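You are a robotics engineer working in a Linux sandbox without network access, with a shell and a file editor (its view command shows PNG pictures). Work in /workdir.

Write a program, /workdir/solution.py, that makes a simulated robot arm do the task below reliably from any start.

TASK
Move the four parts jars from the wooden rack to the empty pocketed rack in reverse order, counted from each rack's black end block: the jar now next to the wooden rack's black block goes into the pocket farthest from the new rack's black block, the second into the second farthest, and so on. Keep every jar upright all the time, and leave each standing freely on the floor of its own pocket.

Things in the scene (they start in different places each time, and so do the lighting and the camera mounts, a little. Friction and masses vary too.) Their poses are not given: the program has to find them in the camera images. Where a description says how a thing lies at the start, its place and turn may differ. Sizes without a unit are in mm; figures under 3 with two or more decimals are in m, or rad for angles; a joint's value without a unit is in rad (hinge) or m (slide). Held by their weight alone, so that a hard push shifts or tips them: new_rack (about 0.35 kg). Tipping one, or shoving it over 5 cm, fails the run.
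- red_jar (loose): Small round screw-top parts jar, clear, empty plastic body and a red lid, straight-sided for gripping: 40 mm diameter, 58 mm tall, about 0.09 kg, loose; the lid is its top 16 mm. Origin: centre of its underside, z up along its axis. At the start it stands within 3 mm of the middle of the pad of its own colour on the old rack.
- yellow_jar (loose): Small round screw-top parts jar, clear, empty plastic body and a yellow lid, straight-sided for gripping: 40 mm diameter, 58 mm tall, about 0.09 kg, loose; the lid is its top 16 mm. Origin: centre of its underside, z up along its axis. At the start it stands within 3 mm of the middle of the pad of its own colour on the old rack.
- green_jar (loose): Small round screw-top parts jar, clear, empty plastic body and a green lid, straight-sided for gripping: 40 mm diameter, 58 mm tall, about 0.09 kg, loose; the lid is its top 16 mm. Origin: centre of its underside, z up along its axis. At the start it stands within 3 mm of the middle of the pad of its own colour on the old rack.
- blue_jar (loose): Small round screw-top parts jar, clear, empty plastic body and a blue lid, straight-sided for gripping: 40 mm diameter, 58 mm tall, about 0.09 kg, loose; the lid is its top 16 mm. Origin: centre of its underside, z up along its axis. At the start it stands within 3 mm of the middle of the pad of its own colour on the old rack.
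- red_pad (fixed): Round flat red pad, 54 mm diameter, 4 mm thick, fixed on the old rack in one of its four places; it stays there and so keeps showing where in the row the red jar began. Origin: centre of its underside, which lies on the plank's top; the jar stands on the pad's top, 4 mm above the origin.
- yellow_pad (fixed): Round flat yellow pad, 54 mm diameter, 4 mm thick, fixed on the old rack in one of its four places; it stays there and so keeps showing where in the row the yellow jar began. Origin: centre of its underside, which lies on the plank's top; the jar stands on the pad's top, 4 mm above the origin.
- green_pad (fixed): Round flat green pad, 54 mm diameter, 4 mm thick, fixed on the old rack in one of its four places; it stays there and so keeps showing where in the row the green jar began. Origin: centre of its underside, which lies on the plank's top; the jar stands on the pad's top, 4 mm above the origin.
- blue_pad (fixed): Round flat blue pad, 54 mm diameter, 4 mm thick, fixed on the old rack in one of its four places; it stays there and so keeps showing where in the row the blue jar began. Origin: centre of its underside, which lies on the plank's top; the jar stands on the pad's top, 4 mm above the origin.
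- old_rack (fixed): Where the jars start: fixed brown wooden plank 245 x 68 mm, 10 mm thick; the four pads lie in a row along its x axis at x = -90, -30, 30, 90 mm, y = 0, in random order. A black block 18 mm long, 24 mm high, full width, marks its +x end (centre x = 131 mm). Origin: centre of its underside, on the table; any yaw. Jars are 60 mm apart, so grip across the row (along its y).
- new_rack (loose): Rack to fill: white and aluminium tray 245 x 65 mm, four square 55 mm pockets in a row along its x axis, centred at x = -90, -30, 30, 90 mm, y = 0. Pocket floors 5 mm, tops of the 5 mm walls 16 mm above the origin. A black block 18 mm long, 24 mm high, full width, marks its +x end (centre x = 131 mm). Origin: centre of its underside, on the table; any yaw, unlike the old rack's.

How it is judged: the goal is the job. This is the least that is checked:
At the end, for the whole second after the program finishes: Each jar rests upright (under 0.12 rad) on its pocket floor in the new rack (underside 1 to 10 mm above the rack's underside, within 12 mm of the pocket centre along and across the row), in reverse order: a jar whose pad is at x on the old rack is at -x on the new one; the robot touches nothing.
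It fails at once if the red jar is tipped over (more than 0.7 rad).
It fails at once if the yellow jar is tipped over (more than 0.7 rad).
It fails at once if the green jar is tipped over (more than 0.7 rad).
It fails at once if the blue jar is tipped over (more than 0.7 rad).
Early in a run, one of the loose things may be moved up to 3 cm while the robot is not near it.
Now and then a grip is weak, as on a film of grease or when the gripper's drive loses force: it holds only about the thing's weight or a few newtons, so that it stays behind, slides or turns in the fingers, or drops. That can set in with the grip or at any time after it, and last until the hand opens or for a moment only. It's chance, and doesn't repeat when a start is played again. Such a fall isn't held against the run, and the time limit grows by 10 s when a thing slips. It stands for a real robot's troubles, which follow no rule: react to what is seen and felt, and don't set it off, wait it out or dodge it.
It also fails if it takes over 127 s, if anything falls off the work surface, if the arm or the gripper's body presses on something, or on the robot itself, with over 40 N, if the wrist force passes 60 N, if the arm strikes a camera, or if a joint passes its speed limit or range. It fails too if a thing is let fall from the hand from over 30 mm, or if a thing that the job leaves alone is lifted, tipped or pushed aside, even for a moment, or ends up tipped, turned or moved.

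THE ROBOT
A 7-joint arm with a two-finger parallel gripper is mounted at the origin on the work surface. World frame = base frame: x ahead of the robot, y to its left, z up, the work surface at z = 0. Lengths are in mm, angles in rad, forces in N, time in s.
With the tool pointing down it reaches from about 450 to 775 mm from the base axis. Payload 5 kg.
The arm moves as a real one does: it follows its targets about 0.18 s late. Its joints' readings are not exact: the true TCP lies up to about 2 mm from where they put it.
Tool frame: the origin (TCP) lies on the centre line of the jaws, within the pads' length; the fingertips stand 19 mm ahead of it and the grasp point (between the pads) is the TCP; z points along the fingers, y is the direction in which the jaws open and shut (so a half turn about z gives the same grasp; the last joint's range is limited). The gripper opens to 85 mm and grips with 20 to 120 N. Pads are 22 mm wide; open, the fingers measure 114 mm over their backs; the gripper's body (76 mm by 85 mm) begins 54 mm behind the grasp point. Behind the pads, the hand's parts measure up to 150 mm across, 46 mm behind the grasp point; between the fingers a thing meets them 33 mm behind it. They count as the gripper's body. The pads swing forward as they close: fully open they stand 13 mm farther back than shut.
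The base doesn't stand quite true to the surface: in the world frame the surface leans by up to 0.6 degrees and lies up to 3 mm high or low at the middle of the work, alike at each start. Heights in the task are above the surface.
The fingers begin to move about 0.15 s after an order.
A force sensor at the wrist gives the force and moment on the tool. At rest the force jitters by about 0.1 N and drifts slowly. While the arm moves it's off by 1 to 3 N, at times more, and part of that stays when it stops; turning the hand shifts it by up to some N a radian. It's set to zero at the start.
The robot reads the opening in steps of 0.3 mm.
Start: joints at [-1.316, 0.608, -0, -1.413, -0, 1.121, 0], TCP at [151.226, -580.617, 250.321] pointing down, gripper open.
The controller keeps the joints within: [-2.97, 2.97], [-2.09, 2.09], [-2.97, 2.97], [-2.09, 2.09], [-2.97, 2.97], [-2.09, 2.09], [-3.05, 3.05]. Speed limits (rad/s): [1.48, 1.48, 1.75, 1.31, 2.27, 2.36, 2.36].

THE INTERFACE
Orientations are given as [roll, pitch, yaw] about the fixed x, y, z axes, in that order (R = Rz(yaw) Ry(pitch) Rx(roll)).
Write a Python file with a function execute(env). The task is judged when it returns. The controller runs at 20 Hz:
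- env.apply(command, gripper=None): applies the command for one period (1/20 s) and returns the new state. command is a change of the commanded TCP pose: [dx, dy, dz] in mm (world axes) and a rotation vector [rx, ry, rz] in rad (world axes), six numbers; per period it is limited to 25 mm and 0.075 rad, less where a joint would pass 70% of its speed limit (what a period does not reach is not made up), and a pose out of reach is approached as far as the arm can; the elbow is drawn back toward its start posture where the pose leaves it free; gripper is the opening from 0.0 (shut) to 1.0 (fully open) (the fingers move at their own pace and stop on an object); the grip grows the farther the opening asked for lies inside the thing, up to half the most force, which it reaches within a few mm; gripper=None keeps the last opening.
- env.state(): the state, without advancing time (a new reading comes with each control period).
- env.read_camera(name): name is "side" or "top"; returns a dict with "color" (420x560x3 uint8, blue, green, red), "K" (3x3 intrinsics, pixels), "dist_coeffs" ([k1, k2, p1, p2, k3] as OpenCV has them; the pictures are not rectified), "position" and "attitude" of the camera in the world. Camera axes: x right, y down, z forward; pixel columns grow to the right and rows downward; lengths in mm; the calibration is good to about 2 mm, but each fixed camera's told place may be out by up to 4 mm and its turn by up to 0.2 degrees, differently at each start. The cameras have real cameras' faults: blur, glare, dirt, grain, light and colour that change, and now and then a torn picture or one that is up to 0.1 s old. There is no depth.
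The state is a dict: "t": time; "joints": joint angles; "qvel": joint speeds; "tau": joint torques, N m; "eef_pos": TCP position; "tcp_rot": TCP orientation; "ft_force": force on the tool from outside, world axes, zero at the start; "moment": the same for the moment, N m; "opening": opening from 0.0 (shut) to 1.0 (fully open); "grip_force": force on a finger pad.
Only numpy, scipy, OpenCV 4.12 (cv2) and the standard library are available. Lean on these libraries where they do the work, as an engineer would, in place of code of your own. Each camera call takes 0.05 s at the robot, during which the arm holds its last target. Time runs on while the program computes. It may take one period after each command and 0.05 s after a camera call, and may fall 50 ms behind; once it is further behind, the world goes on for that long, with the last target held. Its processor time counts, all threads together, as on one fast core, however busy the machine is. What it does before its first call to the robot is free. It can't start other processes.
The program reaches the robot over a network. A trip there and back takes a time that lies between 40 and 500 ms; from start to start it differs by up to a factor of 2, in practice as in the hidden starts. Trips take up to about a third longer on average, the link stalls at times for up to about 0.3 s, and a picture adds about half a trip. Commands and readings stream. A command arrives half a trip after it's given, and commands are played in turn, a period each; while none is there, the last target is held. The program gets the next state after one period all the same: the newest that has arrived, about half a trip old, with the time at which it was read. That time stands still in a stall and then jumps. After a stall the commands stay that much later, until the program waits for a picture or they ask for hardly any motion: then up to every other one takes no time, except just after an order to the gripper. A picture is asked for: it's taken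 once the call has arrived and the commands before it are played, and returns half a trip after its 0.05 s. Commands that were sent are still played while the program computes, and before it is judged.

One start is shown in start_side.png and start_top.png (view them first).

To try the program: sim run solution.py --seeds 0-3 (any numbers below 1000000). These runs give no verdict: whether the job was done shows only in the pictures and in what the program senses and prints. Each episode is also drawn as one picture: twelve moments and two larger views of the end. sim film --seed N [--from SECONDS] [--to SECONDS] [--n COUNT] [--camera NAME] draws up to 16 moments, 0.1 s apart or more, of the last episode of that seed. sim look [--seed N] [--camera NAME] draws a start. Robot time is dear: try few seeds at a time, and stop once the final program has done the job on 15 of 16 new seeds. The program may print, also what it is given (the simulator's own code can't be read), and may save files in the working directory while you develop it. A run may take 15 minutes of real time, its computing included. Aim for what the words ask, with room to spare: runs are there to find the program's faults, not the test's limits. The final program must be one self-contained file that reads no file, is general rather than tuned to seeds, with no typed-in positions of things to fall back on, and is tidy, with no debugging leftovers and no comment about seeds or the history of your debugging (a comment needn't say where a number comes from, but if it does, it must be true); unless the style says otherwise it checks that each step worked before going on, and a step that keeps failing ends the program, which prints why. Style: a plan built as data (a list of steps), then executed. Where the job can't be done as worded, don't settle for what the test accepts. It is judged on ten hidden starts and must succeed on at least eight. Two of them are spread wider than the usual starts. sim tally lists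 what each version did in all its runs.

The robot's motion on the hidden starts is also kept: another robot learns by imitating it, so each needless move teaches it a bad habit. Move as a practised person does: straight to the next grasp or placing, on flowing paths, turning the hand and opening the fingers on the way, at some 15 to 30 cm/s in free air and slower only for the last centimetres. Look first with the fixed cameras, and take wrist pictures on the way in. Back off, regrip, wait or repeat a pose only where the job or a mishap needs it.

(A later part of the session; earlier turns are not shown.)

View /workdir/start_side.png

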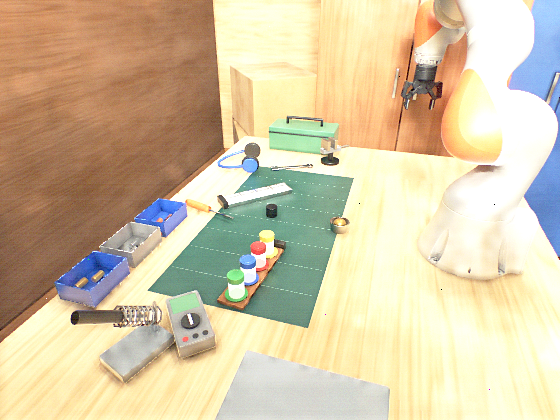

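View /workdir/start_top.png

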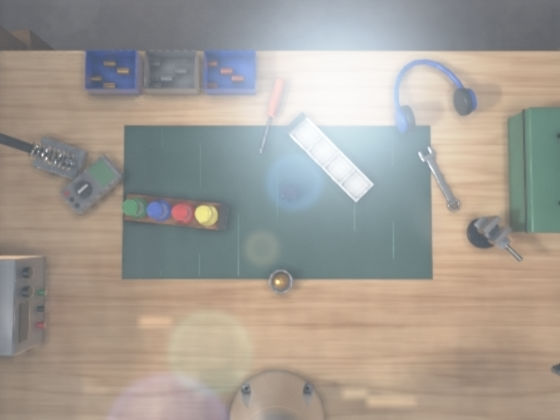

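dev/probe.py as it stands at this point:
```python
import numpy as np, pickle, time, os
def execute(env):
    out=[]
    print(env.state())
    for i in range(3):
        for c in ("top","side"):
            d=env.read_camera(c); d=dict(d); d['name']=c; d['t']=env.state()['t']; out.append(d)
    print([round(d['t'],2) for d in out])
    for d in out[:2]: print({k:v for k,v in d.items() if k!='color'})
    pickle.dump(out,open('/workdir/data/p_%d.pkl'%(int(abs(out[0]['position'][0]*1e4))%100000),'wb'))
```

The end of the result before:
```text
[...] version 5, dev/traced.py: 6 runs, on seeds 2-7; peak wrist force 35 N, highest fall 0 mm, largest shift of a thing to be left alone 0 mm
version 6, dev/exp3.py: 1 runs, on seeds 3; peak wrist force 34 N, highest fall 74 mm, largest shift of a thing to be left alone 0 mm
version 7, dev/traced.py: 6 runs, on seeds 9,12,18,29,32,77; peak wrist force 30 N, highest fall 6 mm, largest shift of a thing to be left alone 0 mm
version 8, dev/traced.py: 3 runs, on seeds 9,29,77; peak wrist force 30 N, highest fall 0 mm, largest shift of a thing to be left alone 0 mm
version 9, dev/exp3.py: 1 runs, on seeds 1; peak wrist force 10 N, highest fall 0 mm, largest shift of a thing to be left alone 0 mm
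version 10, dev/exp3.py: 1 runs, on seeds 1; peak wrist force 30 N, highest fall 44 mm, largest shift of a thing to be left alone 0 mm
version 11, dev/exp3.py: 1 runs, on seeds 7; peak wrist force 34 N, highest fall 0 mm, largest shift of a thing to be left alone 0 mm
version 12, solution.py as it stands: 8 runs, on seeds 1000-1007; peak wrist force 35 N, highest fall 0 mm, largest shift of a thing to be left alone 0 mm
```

```bash
cd /workdir; sed -n 344,620p dev/src.py
```

```bash
cd /workdir; sed -n 620,845p dev/src.py; cat dev/mat.py; sim run dev/probe.py --seeds 1007 | tail -8; ls data/p_*; sim look --seed 1007 --camera top; sim look --seed 1007 --camera side
```

```text
def guess_row(view):
    """The likeliest row of four coloured spots: its merit, pose, and colours along +x."""
    image = view.colours_at(at_height(MAP, JAR_HEIGHT if view.name == "side" else 0.6 * JAR_HEIGHT))
    spots, scores = [], []
    for colour in COLOURS:
        shade = np.maximum(tint(cv2.GaussianBlur(image, (0, 0), 1), colour), 0)
        blob = cv2.GaussianBlur(shade, (0, 0), 2.5) - cv2.blur(shade, (21, 21))
        blob *= WITHIN_REACH
        index = peaks(blob, 7, 9)
        spots.append(MAP[index])
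        scores.append(blob[index] / blob.max())
    choices = np.array(list(itertools.product(range(7), repeat=4)))
    spots, scores = (np.array(a)[np.arange(4), choices] for a in (spots, scores))
    centre = spots.mean(axis=1)
    spread = spots - centre[:, None]
    axis = np.linalg.svd(spread)[2][:, 0]
    order = np.argsort(np.einsum("nij,nj->ni", spread, axis), axis=1)
    expected = SLOTS[np.argsort(order, axis=1)][..., None] * axis[:, None]
    misfit = np.linalg.norm(spread - expected, axis=2).mean(axis=1)
    merit = np.log(np.maximum(scores, 0.01)).mean(axis=1) - misfit / 10
    best = np.argmax(merit)
    pose = np.r_[centre[best], np.arctan2(axis[best, 1], axis[best, 0])]
    return merit[best], pose, [COLOURS[i] for i in order[best]]


def guess_tray(views):
    """Rough pose of the tray-sized patch that is whiter than what lies all around it."""
    def frame(half_length, half_width):
        return ([(x, y, 0) for x in SLOTS for y in (-half_width, half_width)]
                + [(x, y, 0) for x in (-half_length, half_length) for y in (-15, 15)])

    inner, outer = frame(103, 17), frame(133, 44)
    margin, (rows, cols) = 30, MAP.shape[:2]
    yaws = np.arange(0, np.pi, np.pi / 24)
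    score = np.zeros((len(yaws), rows, cols), np.float32)
    for view in views:
        white = np.log(cv2.GaussianBlur(view.colours_at(at_height(MAP, WALL_TOP)), (0, 0), 1).min(axis=2))
        white = np.pad(white, margin, mode="edge") / 0.25
        for layer, yaw in zip(score, yaws):
            cells = np.round(to_world((0, 0, yaw), inner + outer) / MAP_STEP).astype(int) + margin
            shifted = [white[i:i + rows, j:j + cols] for i, j, _ in cells]
            for a, b in zip(shifted[:len(inner)], shifted[len(inner):]):
                layer += np.tanh(a - b) * (1.0 if view.name == "top" else 0.5)
    turn, row, col = np.unravel_index(np.argmax(score * WITHIN_REACH), score.shape)
    return np.r_[MAP[row, col], yaws[turn]]


# ------------------------------------------------------------ finding the jars

def lid_solid(xy, bottom):
    top = bottom + JAR_HEIGHT
    return np.vstack([ring(xy, JAR_RADIUS, z) for z in (top - LID_HEIGHT, top)])


def coverage(pixels, shape):
    """How much of each pixel of an array the convex hull of some points covers."""
    zoom = 4
    fine = np.zeros((shape[0] * zoom, shape[1] * zoom), np.uint8)
    fill_hull(fine, (pixels + 0.5) * zoom - 0.5)
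    return cv2.resize(fine.astype(np.float32), shape[::-1], interpolation=cv2.INTER_AREA)


def square_grid(reach, step):
    axis = step * np.arange(-(reach // step), reach // step + 1)
    return lattice(axis, axis)


@dataclass
class Placing:
    """How the hand put a jar into its pocket, and how far from the hand's place it ended up."""
    pick_yaw: float
    place_yaw: float
    xy: np.ndarray = None
    error: np.ndarray = None
    seen: bool = False  # the error was seen from above, not just felt at a wall


@dataclass(eq=False)
class Jar:
    colour: str
    pad: float  # x of its pad on the wooden rack; its pocket is at -pad on the tray
    xy: np.ndarray
    bottom: float = PAD_TOP
    held: bool = False
    placing: Placing = None  # once it is in its pocket
    full_tint: dict = field(default_factory=dict)  # by camera
    decoys: dict = field(default_factory=dict)  # by camera: pixels of other things of its colour
    first_lid: tuple = None

    def learn_looks(self, view, xy):
        """Note the lid's colour, and what else has it, while the jar is seen on its pad at xy."""
        shade = tint(view.image, self.colour)
        on_lid = sample(shade, view.project(ring(xy, 9.0, PAD_TOP + JAR_HEIGHT - 4))[None])
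        self.full_tint[view.name] = max(float(np.median(on_lid)), 0.12)
        decoys = (cv2.blur(shade, (3, 3)) > 0.55 * self.full_tint[view.name]).astype(np.uint8)
        decoys[view.free([jar_solid(xy, PAD_TOP, 12.0)]) == 0] = 0
        fill_hull(decoys, view.project(ring(xy, PAD_RADIUS + 1, PAD_TOP)))
        self.decoys[view.name] = decoys
        if view.name == "side":
            lid = (view.free([lid_solid(xy, PAD_TOP)]) == 0) & (shade > 0.5 * self.full_tint[view.name])
            self.first_lid = np.nonzero(lid)

    def still_on_pad(self, side):
        """Whether the pixels that showed the lid in the first side picture still do."""
        faded = tint(side.image[self.first_lid], self.colour) < 0.35 * self.full_tint[side.name]
        return self.bottom == PAD_TOP and faded.sum() < 0.1 * len(faded)

    def colour_evidence(self, view, places, bottom, free):
        """For a grid of places: the share of the lid that shows its colour less the share
        that does not, and the share that can be judged at all."""
        middle, level = places.mean(axis=(0, 1)), bottom + JAR_HEIGHT - LID_HEIGHT / 2
        centres = at_height(places, level)
        corner, window = view.window(centres.reshape(-1, 3), 16)
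        shade, full = tint(view.image[window], self.colour), self.full_tint[view.name]
        ground = np.clip(np.median(shade), 0, 0.4 * full)
        votes = np.clip(((shade - ground) / (full - ground) - 0.4) * 4, -1, 1)
        free = free[window] * (1 - self.decoys[view.name][window])
        outline = view.project(lid_solid(middle, bottom)) - view.project(at_height(middle, level))
        kernel = coverage(outline + 15, (31, 31))
        sums = cv2.filter2D(np.dstack([votes * free, free]).astype(np.float32), -1, kernel / kernel.sum())
        return np.moveaxis(sample(sums, view.project(centres) - corner), -1, 0)

    def edge_evidence(self, view, places, bottom, free):
        """For a small grid of places: how sharply the lid's outline shows."""
        middle = places.mean(axis=(0, 1))
        solid = lid_solid(middle, bottom)
        solid = solid[cv2.convexHull(view.project(solid), returnPoints=False).ravel()]
        outward = unit(view.project(solid) - view.project(solid.mean(axis=0)))
        pixels = view.project(solid + at_height(places - middle, 0.0).reshape(-1, 1, 3))
        inside, outside = (tint(sample(view.image, pixels + side * outward), self.colour) for side in (-1, 1))
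        step = (np.maximum(inside, 0) - np.maximum(outside, 0)) / self.full_tint[view.name]
        seen = sample(free * (1 - self.decoys[view.name]), pixels)
        return (np.clip(step, 0, 0.7) * seen).mean(axis=1).reshape(places.shape[:2])


# ------------------------------------------------------------------ the scene

TRAY_SPOTS = at_height(lattice(np.arange(-134.0, 143.0, 4.0), np.arange(-44.0, 45.0, 4.0)), 13.0).reshape(-1, 3)


@dataclass
class Sighting:
    xy: np.ndarray
    match: np.ndarray  # by camera: see Jar.colour_evidence
    in_sight: np.ndarray

    def clear(self):
        """Whether this is a standing jar's lid: a whole disc from above, or fair in every view."""
        if len(self.match) > 1 and self.match[0] > 0.45:
            return True
        return self.match.sum() > 0.22 and np.all(self.match > 0.45 * self.in_sight - 0.25)


def fuse(views, poses):
    """One pose from each camera's; heading and distance are poor from the side."""
    weights = [view.weight(poses["top"][:2]) for view in views]
    xy = np.linalg.solve(sum(weights), sum(w @ poses[v.name][:2] for v, w in zip(views, weights)))
    return np.r_[xy, poses["top"][2]]


class Scene:
    """Where the racks and jars are, found at the start and kept up to date."""

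    def __init__(self, views):
        _, guess, colours = max((guess_row(view) for view in views), key=lambda row: row[0])
        plank_seen = Plank().locate(views, guess)
        self.plank = fuse(views, plank_seen)
        if np.cos(self.plank[2] - guess[2]) < 0:
            colours.reverse()
        self.jars = [Jar(colour, x, slot_xy(self.plank, x)) for colour, x in zip(colours, SLOTS)]
        tray_seen = Tray().locate(views, guess_tray(views), self.jar_solids())
        self.tray = fuse(views, tray_seen)

        # What each camera adds to a place, near the wooden rack and near the tray.
        self.plank_bias = {name: pose[:2] - self.plank[:2] for name, pose in plank_seen.items()}
        self.tray_bias = {name: pose[:2] - self.tray[:2] for name, pose in tray_seen.items()}
        self.tray_looks = {view.name: self.tray_patch(view, self.tray[None], 1) for view in views}
        for jar in self.jars:
            for view in views:
                jar.learn_looks(view, jar.xy + self.plank_bias[view.name])
        lids = [self.search(jar, views[1:], jar.xy, 15, PAD_TOP).xy - jar.xy for jar in self.jars]
        self.plank_bias["side"] += np.median(lids, axis=0)

    def pocket(self, jar):
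        return slot_xy(self.tray, -jar.pad)

    def aim(self, jar, placing):
        """Where the hand should go to put a jar in the middle of its pocket.

        The cameras' offset from the robot counts twice: at the tray, and at the grasp, where
        it leaves the jar off-centre along the pads.  It is estimated from the jars placed so far.
        """
        def effect(p):
            in_hand = -np.outer(heading(p.place_yaw), heading(p.pick_yaw))
            return np.hstack([3.0 * (np.eye(2) + in_hand), 1.5 * np.eye(2), 1.5 * in_hand])

        known = [j.placing for j in self.jars if j.placing and j.placing.error is not None]
        if not known:
            return self.pocket(jar)
        effects, errors = np.vstack([effect(p) for p in known]), np.hstack([p.error for p in known])
        offsets = np.linalg.solve(effects.T @ effects + 1.3 ** 2 * np.eye(6), effects.T @ errors)
        return self.pocket(jar) - effect(placing) @ offsets

    def off_centre(self, jar, xy):
        """How far a place is from the middle of a jar's pocket, along or across the row."""
        return abs(to_local(self.tray, xy) + [jar.pad, 0]).max()

    def support(self, xy):
        """The height of what a jar at this place stands on."""
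        if min(np.linalg.norm(xy - slot_xy(self.plank, x)) for x in SLOTS) < PAD_RADIUS + 8:
            return PAD_TOP
        if np.all(abs(to_local(self.tray, xy)) < [HALF_LENGTH, TRAY_HALF_WIDTH]):
            in_pocket = min(self.off_centre(jar, xy) for jar in self.jars) < 16
            return POCKET_FLOOR if in_pocket else WALL_TOP
        return 0.0

    def jar_solids(self):
        return [jar_solid(jar.xy, jar.bottom, 3.0) for jar in self.jars if not jar.held]

    def bias(self, view, xy):
        to_plank, to_tray = (min(np.sum((xy - slot_xy(rack, x)) ** 2) for x in SLOTS)
                             for rack in (self.plank, self.tray))
        return (self.plank_bias[view.name] * to_tray + self.tray_bias[view.name] * to_plank) / (to_plank + to_tray)

    def update(self, views):
        """Follow whatever is in sight; returns the jars that are plainly not where they were."""
        missing = [jar for jar in self.jars if not jar.held and not self.track_jar(jar, views)]
        self.track_tray(views)
        return missing

    def tray_patch(self, view, poses, stride):
        """Brightness and visibility of spots on and around the tray, for each of some poses."""
        pixels = view.project(to_world(poses + [*self.tray_bias[view.name], 0], TRAY_SPOTS[::stride]))
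        return sample(view.detail, pixels), sample(view.free(self.jar_solids()), pixels)

    def tray_likeness(self, views, poses, stride):
        """Correlation with the tray's first pictures at some poses, and the share in sight."""
        likeness = in_sight = 0.0
        for view in views:
            now, seen = self.tray_patch(view, poses, stride)
            then, seen_then = (a[:, ::stride] for a in self.tray_looks[view.name])
            seen = seen * seen_then + 1e-6
            now, then = (a - (a * seen).sum(axis=1, keepdims=True) / seen.sum(axis=1, keepdims=True)
                         for a in (now, then))
            likeness += (unit(now * seen) * unit(then * seen)).sum(axis=1) * seen.mean(axis=1)
            in_sight += seen.mean(axis=1)
        return likeness / in_sight, in_sight

    def track_tray(self, views):
        """Bring the tray's pose up to date; returns whether the tray was recognised."""
        (before,), (in_sight,) = self.tray_likeness(views, self.tray[None], 1)
        if in_sight < 0.25 or before > 0.95:
            trace("tray same", before, in_sight)
            return in_sight >= 0.25
        pose, may_turn = self.tray, in_sight > 0.7
        for step, shifts, turns, stride in ((4.0, 9, 3, 7), (2.0, 2, 1, 3), (0.7, 2, 1, 1)):
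            poses = poses_around(pose, step, shifts, turns * may_turn)
            likeness, _ = self.tray_likeness(views, poses, stride)
            pose = poses[np.argmax(likeness - 0.5 * abs(poses[:, 2] - self.tray[2]))]
        trace("tray", before, likeness.max(), in_sight, pose - self.tray)
        if likeness.max() < 0.55:
            return False
        if 1 - before > 1.8 * (1 - likeness.max()):
            print(f"the new rack has moved by {np.linalg.norm(pose[:2] - self.tray[:2]):.0f} mm")
            self.tray = pose
        return True

    def search(self, jar, views, centre, reach, bottom, pull=0.0):
        """The best place for a jar's lid within reach of a centre, to which it is drawn by pull."""
        sights = []
        for view in views:
            bias, distance = self.bias(view, centre), np.linalg.norm(centre - view.position[:2])
            in_front = [lid_solid(other.xy + bias, other.bottom - 2) for other in self.jars
                        if other is not jar and not other.held
                        and np.linalg.norm(other.xy - view.position[:2]) < distance]
            sights.append((view, bias, view.free(in_front)))
        places = centre + square_grid(reach, 2.0)
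```

```text
        places = centre + square_grid(reach, 2.0)
        evidence = np.array([jar.colour_evidence(v, places + bias, bottom, free) for v, bias, free in sights])
        score = evidence[:, 0].sum(axis=0) - pull * np.linalg.norm(places - centre, axis=2)
        row, col = np.unravel_index(np.argmax(score), score.shape)
        places = places[row, col] + square_grid(6, 1.0)
        score = sum(jar.colour_evidence(v, places + bias, bottom, free)[0]
                    + jar.edge_evidence(v, places + bias, bottom, free) for v, bias, free in sights)
        weights = np.exp((score - score.max()) / 0.03)
        return Sighting(np.tensordot(weights, places, 2) / weights.sum(), *evidence[:, :, row, col].T)

    def track_jar(self, jar, views):
        """Bring a jar's place up to date; returns False if it is plainly no longer near it.

        Small shifts are only taken from the top camera, and only away from the jar's pad.
        """
        if jar.still_on_pad(views[-1]):
            return True
        here = self.search(jar, views, jar.xy, 0, jar.bottom)
        found = self.search(jar, views, jar.xy, 38, jar.bottom, pull=0.003)
        trace("jar", jar.colour, here.match, here.in_sight, here.xy - jar.xy, "|", found.match, found.in_sight, found.xy - jar.xy)
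        if not found.clear():
            return here.match.sum() > -0.5
        if len(views) > 1 and found.in_sight[0] > 0.8:
            jar.xy = found.xy
            if jar.placing and not jar.placing.seen and np.linalg.norm(jar.xy - jar.placing.xy) < 15:
                jar.placing.error, jar.placing.seen = jar.xy - jar.placing.xy, True
                trace("placing error", jar.placing.error, "in pocket", to_local(self.tray, found.xy) + [jar.pad, 0])
        elif found.match.sum() > here.match.sum() + 0.15 and np.linalg.norm(found.xy - jar.xy) > 10:
            print(f"the {jar.colour} jar has moved by {np.linalg.norm(found.xy - jar.xy):.0f} mm")
            jar.xy = found.xy
        return True

    def find_again(self, jar, views):
        """Look all around the place where a jar was lost; returns whether it stands there."""
        found = self.search(jar, views, jar.xy, 200, max(jar.bottom, POCKET_FLOOR), pull=0.0005)
        bottom = self.support(found.xy)
        found = self.search(jar, views, found.xy, 30, bottom)
        trace("again", jar.colour, found, bottom)
        if found.clear():
            jar.xy, jar.bottom = found.xy, bottom
        return found.clear()


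# -------------------------------------------------------------------- the arm
# A hand pose is (x, y, z, yaw, lean): the hand points down, leant about its closing axis.

PERIOD = 0.05
SHOULDER_HEIGHT, UPPER_ARM, FOREARM, HAND_LENGTH = 360.0, 420.0, 400.0, 280.0
WRIST_NEAR, WRIST_FAR = 432.0, 770.0  # comfortable distances from shoulder to wrist
FULL_OPENING, SENSOR_TO_TCP = 85.0, 210.0
CRUISE, ACCELERATION = 280.0, 900.0
YAW_RATE, LEAN_RATE = 1.25, 0.4
JOINT_RATES = 0.58 * np.array([1.48, 1.48, 1.31, 2.27, 2.36, 2.36])


def hand_rotation(pose):
    return Rotation.from_euler("xyz", [np.pi, pose[4], pose[3]])


def wrist_reach(poses):
    """Distance and bearing of the wrist from the shoulder."""
    yaw, lean = poses[..., 3], poses[..., 4]
    xy = poses[..., :2] + HAND_LENGTH * np.sin(lean)[..., None] * heading(yaw)
    z = poses[..., 2] + HAND_LENGTH * np.cos(lean) - SHOULDER_HEIGHT
    return np.hypot(np.linalg.norm(xy, axis=-1), z), np.arctan2(xy[..., 1], xy[..., 0])


def joint_angles(poses):
    """Joints 1, 2 and 4 to 7 along a path, with the elbow up."""
    reach, bearing = wrist_reach(poses)
    rise = poses[:, 2] + HAND_LENGTH * np.cos(poses[:, 4]) - SHOULDER_HEIGHT
    elbow = np.arccos(np.clip((reach ** 2 - UPPER_ARM ** 2 - FOREARM ** 2) / (2 * UPPER_ARM * FOREARM), -1, 1))
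    shoulder = np.arccos(rise / reach) - np.arcsin(FOREARM * np.sin(elbow) / reach)
    hand = Rotation.from_euler("YZY", np.c_[-shoulder - elbow, poses[:, 3] - bearing, poses[:, 4] + np.pi])
    return np.unwrap(np.c_[bearing, shoulder, -elbow, hand.as_euler("ZYZ")], axis=0)


def raised(pose, height):
    return pose + [0, 0, height, 0, 0]


def smoothstep(u):
    u = np.clip(u, 0, 1)
    return u * u * (3 - 2 * u)


def arch(start, end, height):
    """Poses that go up, across at a height and down again, with rounded corners."""
    span = np.linalg.norm(end[:2] - start[:2]) + 1e-6
    height = max(height, start[2], end[2])
    t = np.linspace(0, 1, 40)

    def corner(z):
        rise = height - z
        bend = min(rise, max(45.0, rise - 45.0))
        width = min(1.6 * bend / span, 0.5)
        return (np.r_[0 * t, width * t ** 2],
                np.r_[z + (rise - bend) * t, height - bend * (1 - t) ** 2])

    (out, up), (back, down) = corner(start[2]), corner(end[2])
    progress = np.r_[out, np.linspace(out[-1], 1 - back[-1], 80), 1 - back[::-1]]
    poses = start + progress[:, None] * (end - start)
    poses[:, 2] = np.r_[up, np.full(80, height), down[::-1]]

    # Bow the path outward as far as it takes to keep the wrist off the base.
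    swerve = 4 * (progress * (1 - progress))[:, None] * unit(start[:2] + end[:2])
    nearest = min(WRIST_NEAR, *wrist_reach(poses[progress % 1 == 0])[0]) - 3
    for _ in range(60):
        if wrist_reach(poses)[0].min() >= nearest:
            break
        poses[:, :2] += 5 * swerve
    return poses


def line(start, end):
    """Poses straight down or up, with any sideways correction made in the first half."""
    t = np.linspace(0, 1, 120)
    poses = start + smoothstep(2 * t)[:, None] * (end - start)
    poses[:, 2] = start[2] + t * (end[2] - start[2])
    return poses


def schedule(poses, limit, first_speed, last_speed):
    """One pose per period along a path, as fast as the limits on hand and joints allow."""
    angles = joint_angles(poses) / JOINT_RATES
    angles = np.c_[angles, poses[:, 3:] / [YAW_RATE, LEAN_RATE]]
    points = poses * [1, 1, 1, 60, 60]
    keep = np.r_[True, np.linalg.norm(np.diff(points, axis=0), axis=1) > 1e-4]
    if keep.sum() < 3:
        return poses[-1:]
    speed = np.broadcast_to(limit, len(poses))[keep].astype(float)
    poses, steps = poses[keep], np.diff(points[keep], axis=0)
    length = np.linalg.norm(steps, axis=1)
    bend = np.linalg.norm(np.diff(unit(steps), axis=0), axis=1) / (length[1:] + length[:-1]) * 2
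    speed[1:] = np.minimum(speed[1:], length / (abs(np.diff(angles[keep], axis=0)).max(axis=1) + 1e-9))
    speed[1:-1] = np.minimum(speed[1:-1], np.sqrt(ACCELERATION / (bend + 1e-9)))
    speed[0], speed[-1] = first_speed, min(speed[-1], last_speed)
    gain = 2 * ACCELERATION * np.r_[0, np.cumsum(length)]
    speed = np.sqrt((speed ** 2 + abs(gain[:, None] - gain)).min(axis=1))
    times = np.r_[0, np.cumsum(2 * length / (speed[1:] + speed[:-1]))]
    ticks = np.linspace(0, times[-1], int(np.ceil(times[-1] / PERIOD)) + 1)[1:]
    return np.stack([np.interp(ticks, times, column) for column in poses.T], axis=1)


def robot_links(state):
    """The robot's parts, each the hull of two spheres (centre, radius)."""
    swing, pitch = state["joints"][:2]
    tcp = np.asarray(state["eef_pos"])
    _, across, along = Rotation.from_euler("xyz", state["tcp_rot"]).as_matrix().T
    shoulder = SHOULDER_HEIGHT * UP
    elbow = shoulder + UPPER_ARM * np.r_[np.sin(pitch) * heading(swing), np.cos(pitch)]
    chain = [(0 * UP, 140), (shoulder, 120), (elbow, 115), (tcp - HAND_LENGTH * along, 95),
             (tcp - 160 * along, 55), (tcp - 75 * along, 45)]
    links = list(zip(chain, chain[1:]))
    for side in (-across, across):
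        pad = tcp + (state["opening"] * FULL_OPENING / 2 + 7) * side
        links += [((tcp + 50 * side - 55 * along, 27), (pad - 20 * along, 16)),
                  ((pad - 20 * along, 14), (pad + 8 * along, 14))]
    return links


class Arm:
    """Streams hand poses to the robot and keeps what it senses."""

    def __init__(self, env):
        self.env = env
        self.states = deque([env.state()], maxlen=12)
        _, lean, yaw = self.state["tcp_rot"]
        self.pose = np.r_[self.state["eef_pos"], yaw, lean]
        self.rotation = Rotation.from_euler("xyz", self.state["tcp_rot"])
        self.speed = 0.0
        self.jaws = FULL_OPENING

    @property
    def state(self):
        return self.states[-1]

    @property
    def opening(self):
        return self.state["opening"] * FULL_OPENING

    def recent(self, key, count):
        return np.array([state[key] for state in self.states])[-count:]

    def link_stalled(self):
        return np.ptp(self.recent("t", 3)) == 0

    def touching(self, threshold):
        """Whether the upward force on the hand has just risen by more than a threshold."""
        force = self.recent("ft_force", 10)[:, 2]
        return force[-1] - np.median(force) > threshold

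    def contact_point(self):
        """Where, beside the hand's axis, the last contact pressed on the held jar's underside."""
        readings = self.recent("ft_force", 10), self.recent("moment", 10)
        force, moment = (a - np.median(a[:4], axis=0) for a in readings)
        pressed = force[:, 2] >= force[:, 2].max() / 3
        (fx, fy, fz), (mx, my, _) = force[pressed].sum(axis=0), 1000 * moment[pressed].sum(axis=0)
        lever = self.rotation.apply(SENSOR_TO_TCP * UP) - GRIP_HEIGHT * UP
        return np.array([lever[2] * fx - my, lever[2] * fy + mx]) / max(fz, 1.0) - lever[:2]

    def look(self, cameras=CAMERAS):
        views = []
        for name in cameras:
            before = self.env.state()
            shot = self.env.read_camera(name)
            views.append(View(name, shot, robot_links(before) + robot_links(self.env.state())))
        return views

    def command(self, pose):
        rotation = hand_rotation(pose)
        change = np.r_[pose[:3] - self.pose[:3], (rotation * self.rotation.inv()).as_rotvec()]
        self.states.append(self.env.apply(change, gripper=self.jaws / FULL_OPENING))
        self.pose, self.rotation = pose.copy(), rotation

    def set_jaws(self, width):
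        self.jaws = width
        self.command(self.pose)

    def follow(self, path, limit=CRUISE, last_speed=0.0, stop=lambda: False):
        """Move along a path; returns whether stop() cut it short."""
        ticks, self.speed = schedule(path, limit, self.speed, last_speed), 0.0
        for pose in ticks:
            self.command(pose)
            if stop():
                return True
import cv2,numpy as np,pickle
from scipy.spatial.transform import Rotation as Ro
from scipy.optimize import least_squares
from scipy.ndimage import map_coordinates
def proj(d,P):
    R=Ro.from_euler('xyz',d['attitude']).as_matrix(); q=(P-d['position'])@R; return (q/q[:,2:])[:,:]@d['K'].T[:,:2]
def back(d,uv,z=0):
    R=Ro.from_euler('xyz',d['attitude']).as_matrix(); r=np.c_[uv,np.ones(len(uv))]@np.linalg.inv(d['K']).T@R.T
    return d['position']+r*((z-d['position'][2])/r[:,2:])
def corners(img,c0,rng=30):
    g=cv2.GaussianBlur(img[...,2].astype(np.float32),(0,0),0.8); lg=np.log(g+5)
    L=[];cen=c0.mean(0)
    for i in range(4):
        a,b=c0[i],c0[(i+1)%4]; t=(b-a)/np.linalg.norm(b-a); n=np.array([-t[1],t[0]]); n*=np.sign(n@(a-cen))
        s=np.linspace(.1,.9,50); o=np.arange(-rng,rng+.1,1.)
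        A,B=np.meshgrid(o,np.arange(-12,12.1,1.)); off=A.ravel()[:,None]+B.ravel()[:,None]*(s-.5)
        P=a+s[:,None]*(b-a)+off[...,None]*n
        f=lambda im,P: map_coordinates(im,[P[...,1],P[...,0]],order=1)
        sc=(np.tanh((f(lg,P+1.5*n)-f(lg,P-1.5*n))/.3)+.5*np.tanh((f(lg,P+6*n)-f(lg,P-6*n))/.3)).mean(1); P=P[sc.argmax()]
        o=np.arange(-2,2.01,.1); Q=P[:,None]+o[:,None]*n; e=f(g,Q+n)-f(g,Q-n); w=np.maximum(e-.7*e.max(1,keepdims=True),0)+1e-9
        P=P+((w*o).sum(1)/w.sum(1))[:,None]*n
        vx,vy,x,y=cv2.fitLine(P.astype(np.float32),cv2.DIST_L1,0,.01,.01).ravel(); L.append(np.array([-vy,vx,vy*x-vx*y]))
    C=np.array([np.cross(L[i-1],L[i]) for i in range(4)]); return C[:,:2]/C[:,2:]
M0=np.array([[350,380,0],[730,380,0],[730,-380,0],[350,-380,0.]])
if __name__=='__main__':
  np.set_printoptions(precision=1,suppress=True,linewidth=150)
  for s in range(4):
    D=pickle.load(open(f'data/s{s}.pkl','rb'))
    for d in D[:4]:
        print(s,d['name'],back(d,corners(d['color'],proj(d,M0)))[:,:2].ravel())
    [0.09, 0.21, 0.33, 0.43, 0.54, 0.66]
    {'K': array([[468.57125,   0.     , 279.5    ],
           [  0.     , 468.57125, 209.5    ],
           [  0.     ,   0.     ,   1.     ]]), 'dist_coeffs': array([0., 0., 0., 0., 0.]), 'position': array([ 435.60322533,  -10.1479733 , 1213.31212406]), 'attitude': array([-3.05641713,  0.01582446, -1.54294545]), 'name': 'top', 't': 0.0917}
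    {'K': array([[372.05875 ,   0.      , 277.77625 ],
           [  0.      , 372.05875 , 208.594375],
           [  0.      ,   0.      ,   1.      ]]), 'dist_coeffs': array([0., 0., 0., 0., 0.]), 'position': array([251.19784856, 960.38637005, 622.15013415]), 'attitude': array([-2.09666378, -0.02041135, -2.87270588]), 'name': 'side', 't': 0.2083}
1 run
data/p_56032.pkl
picture: /workdir/pics/look_165.png
picture: /workdir/pics/look_166.png
```

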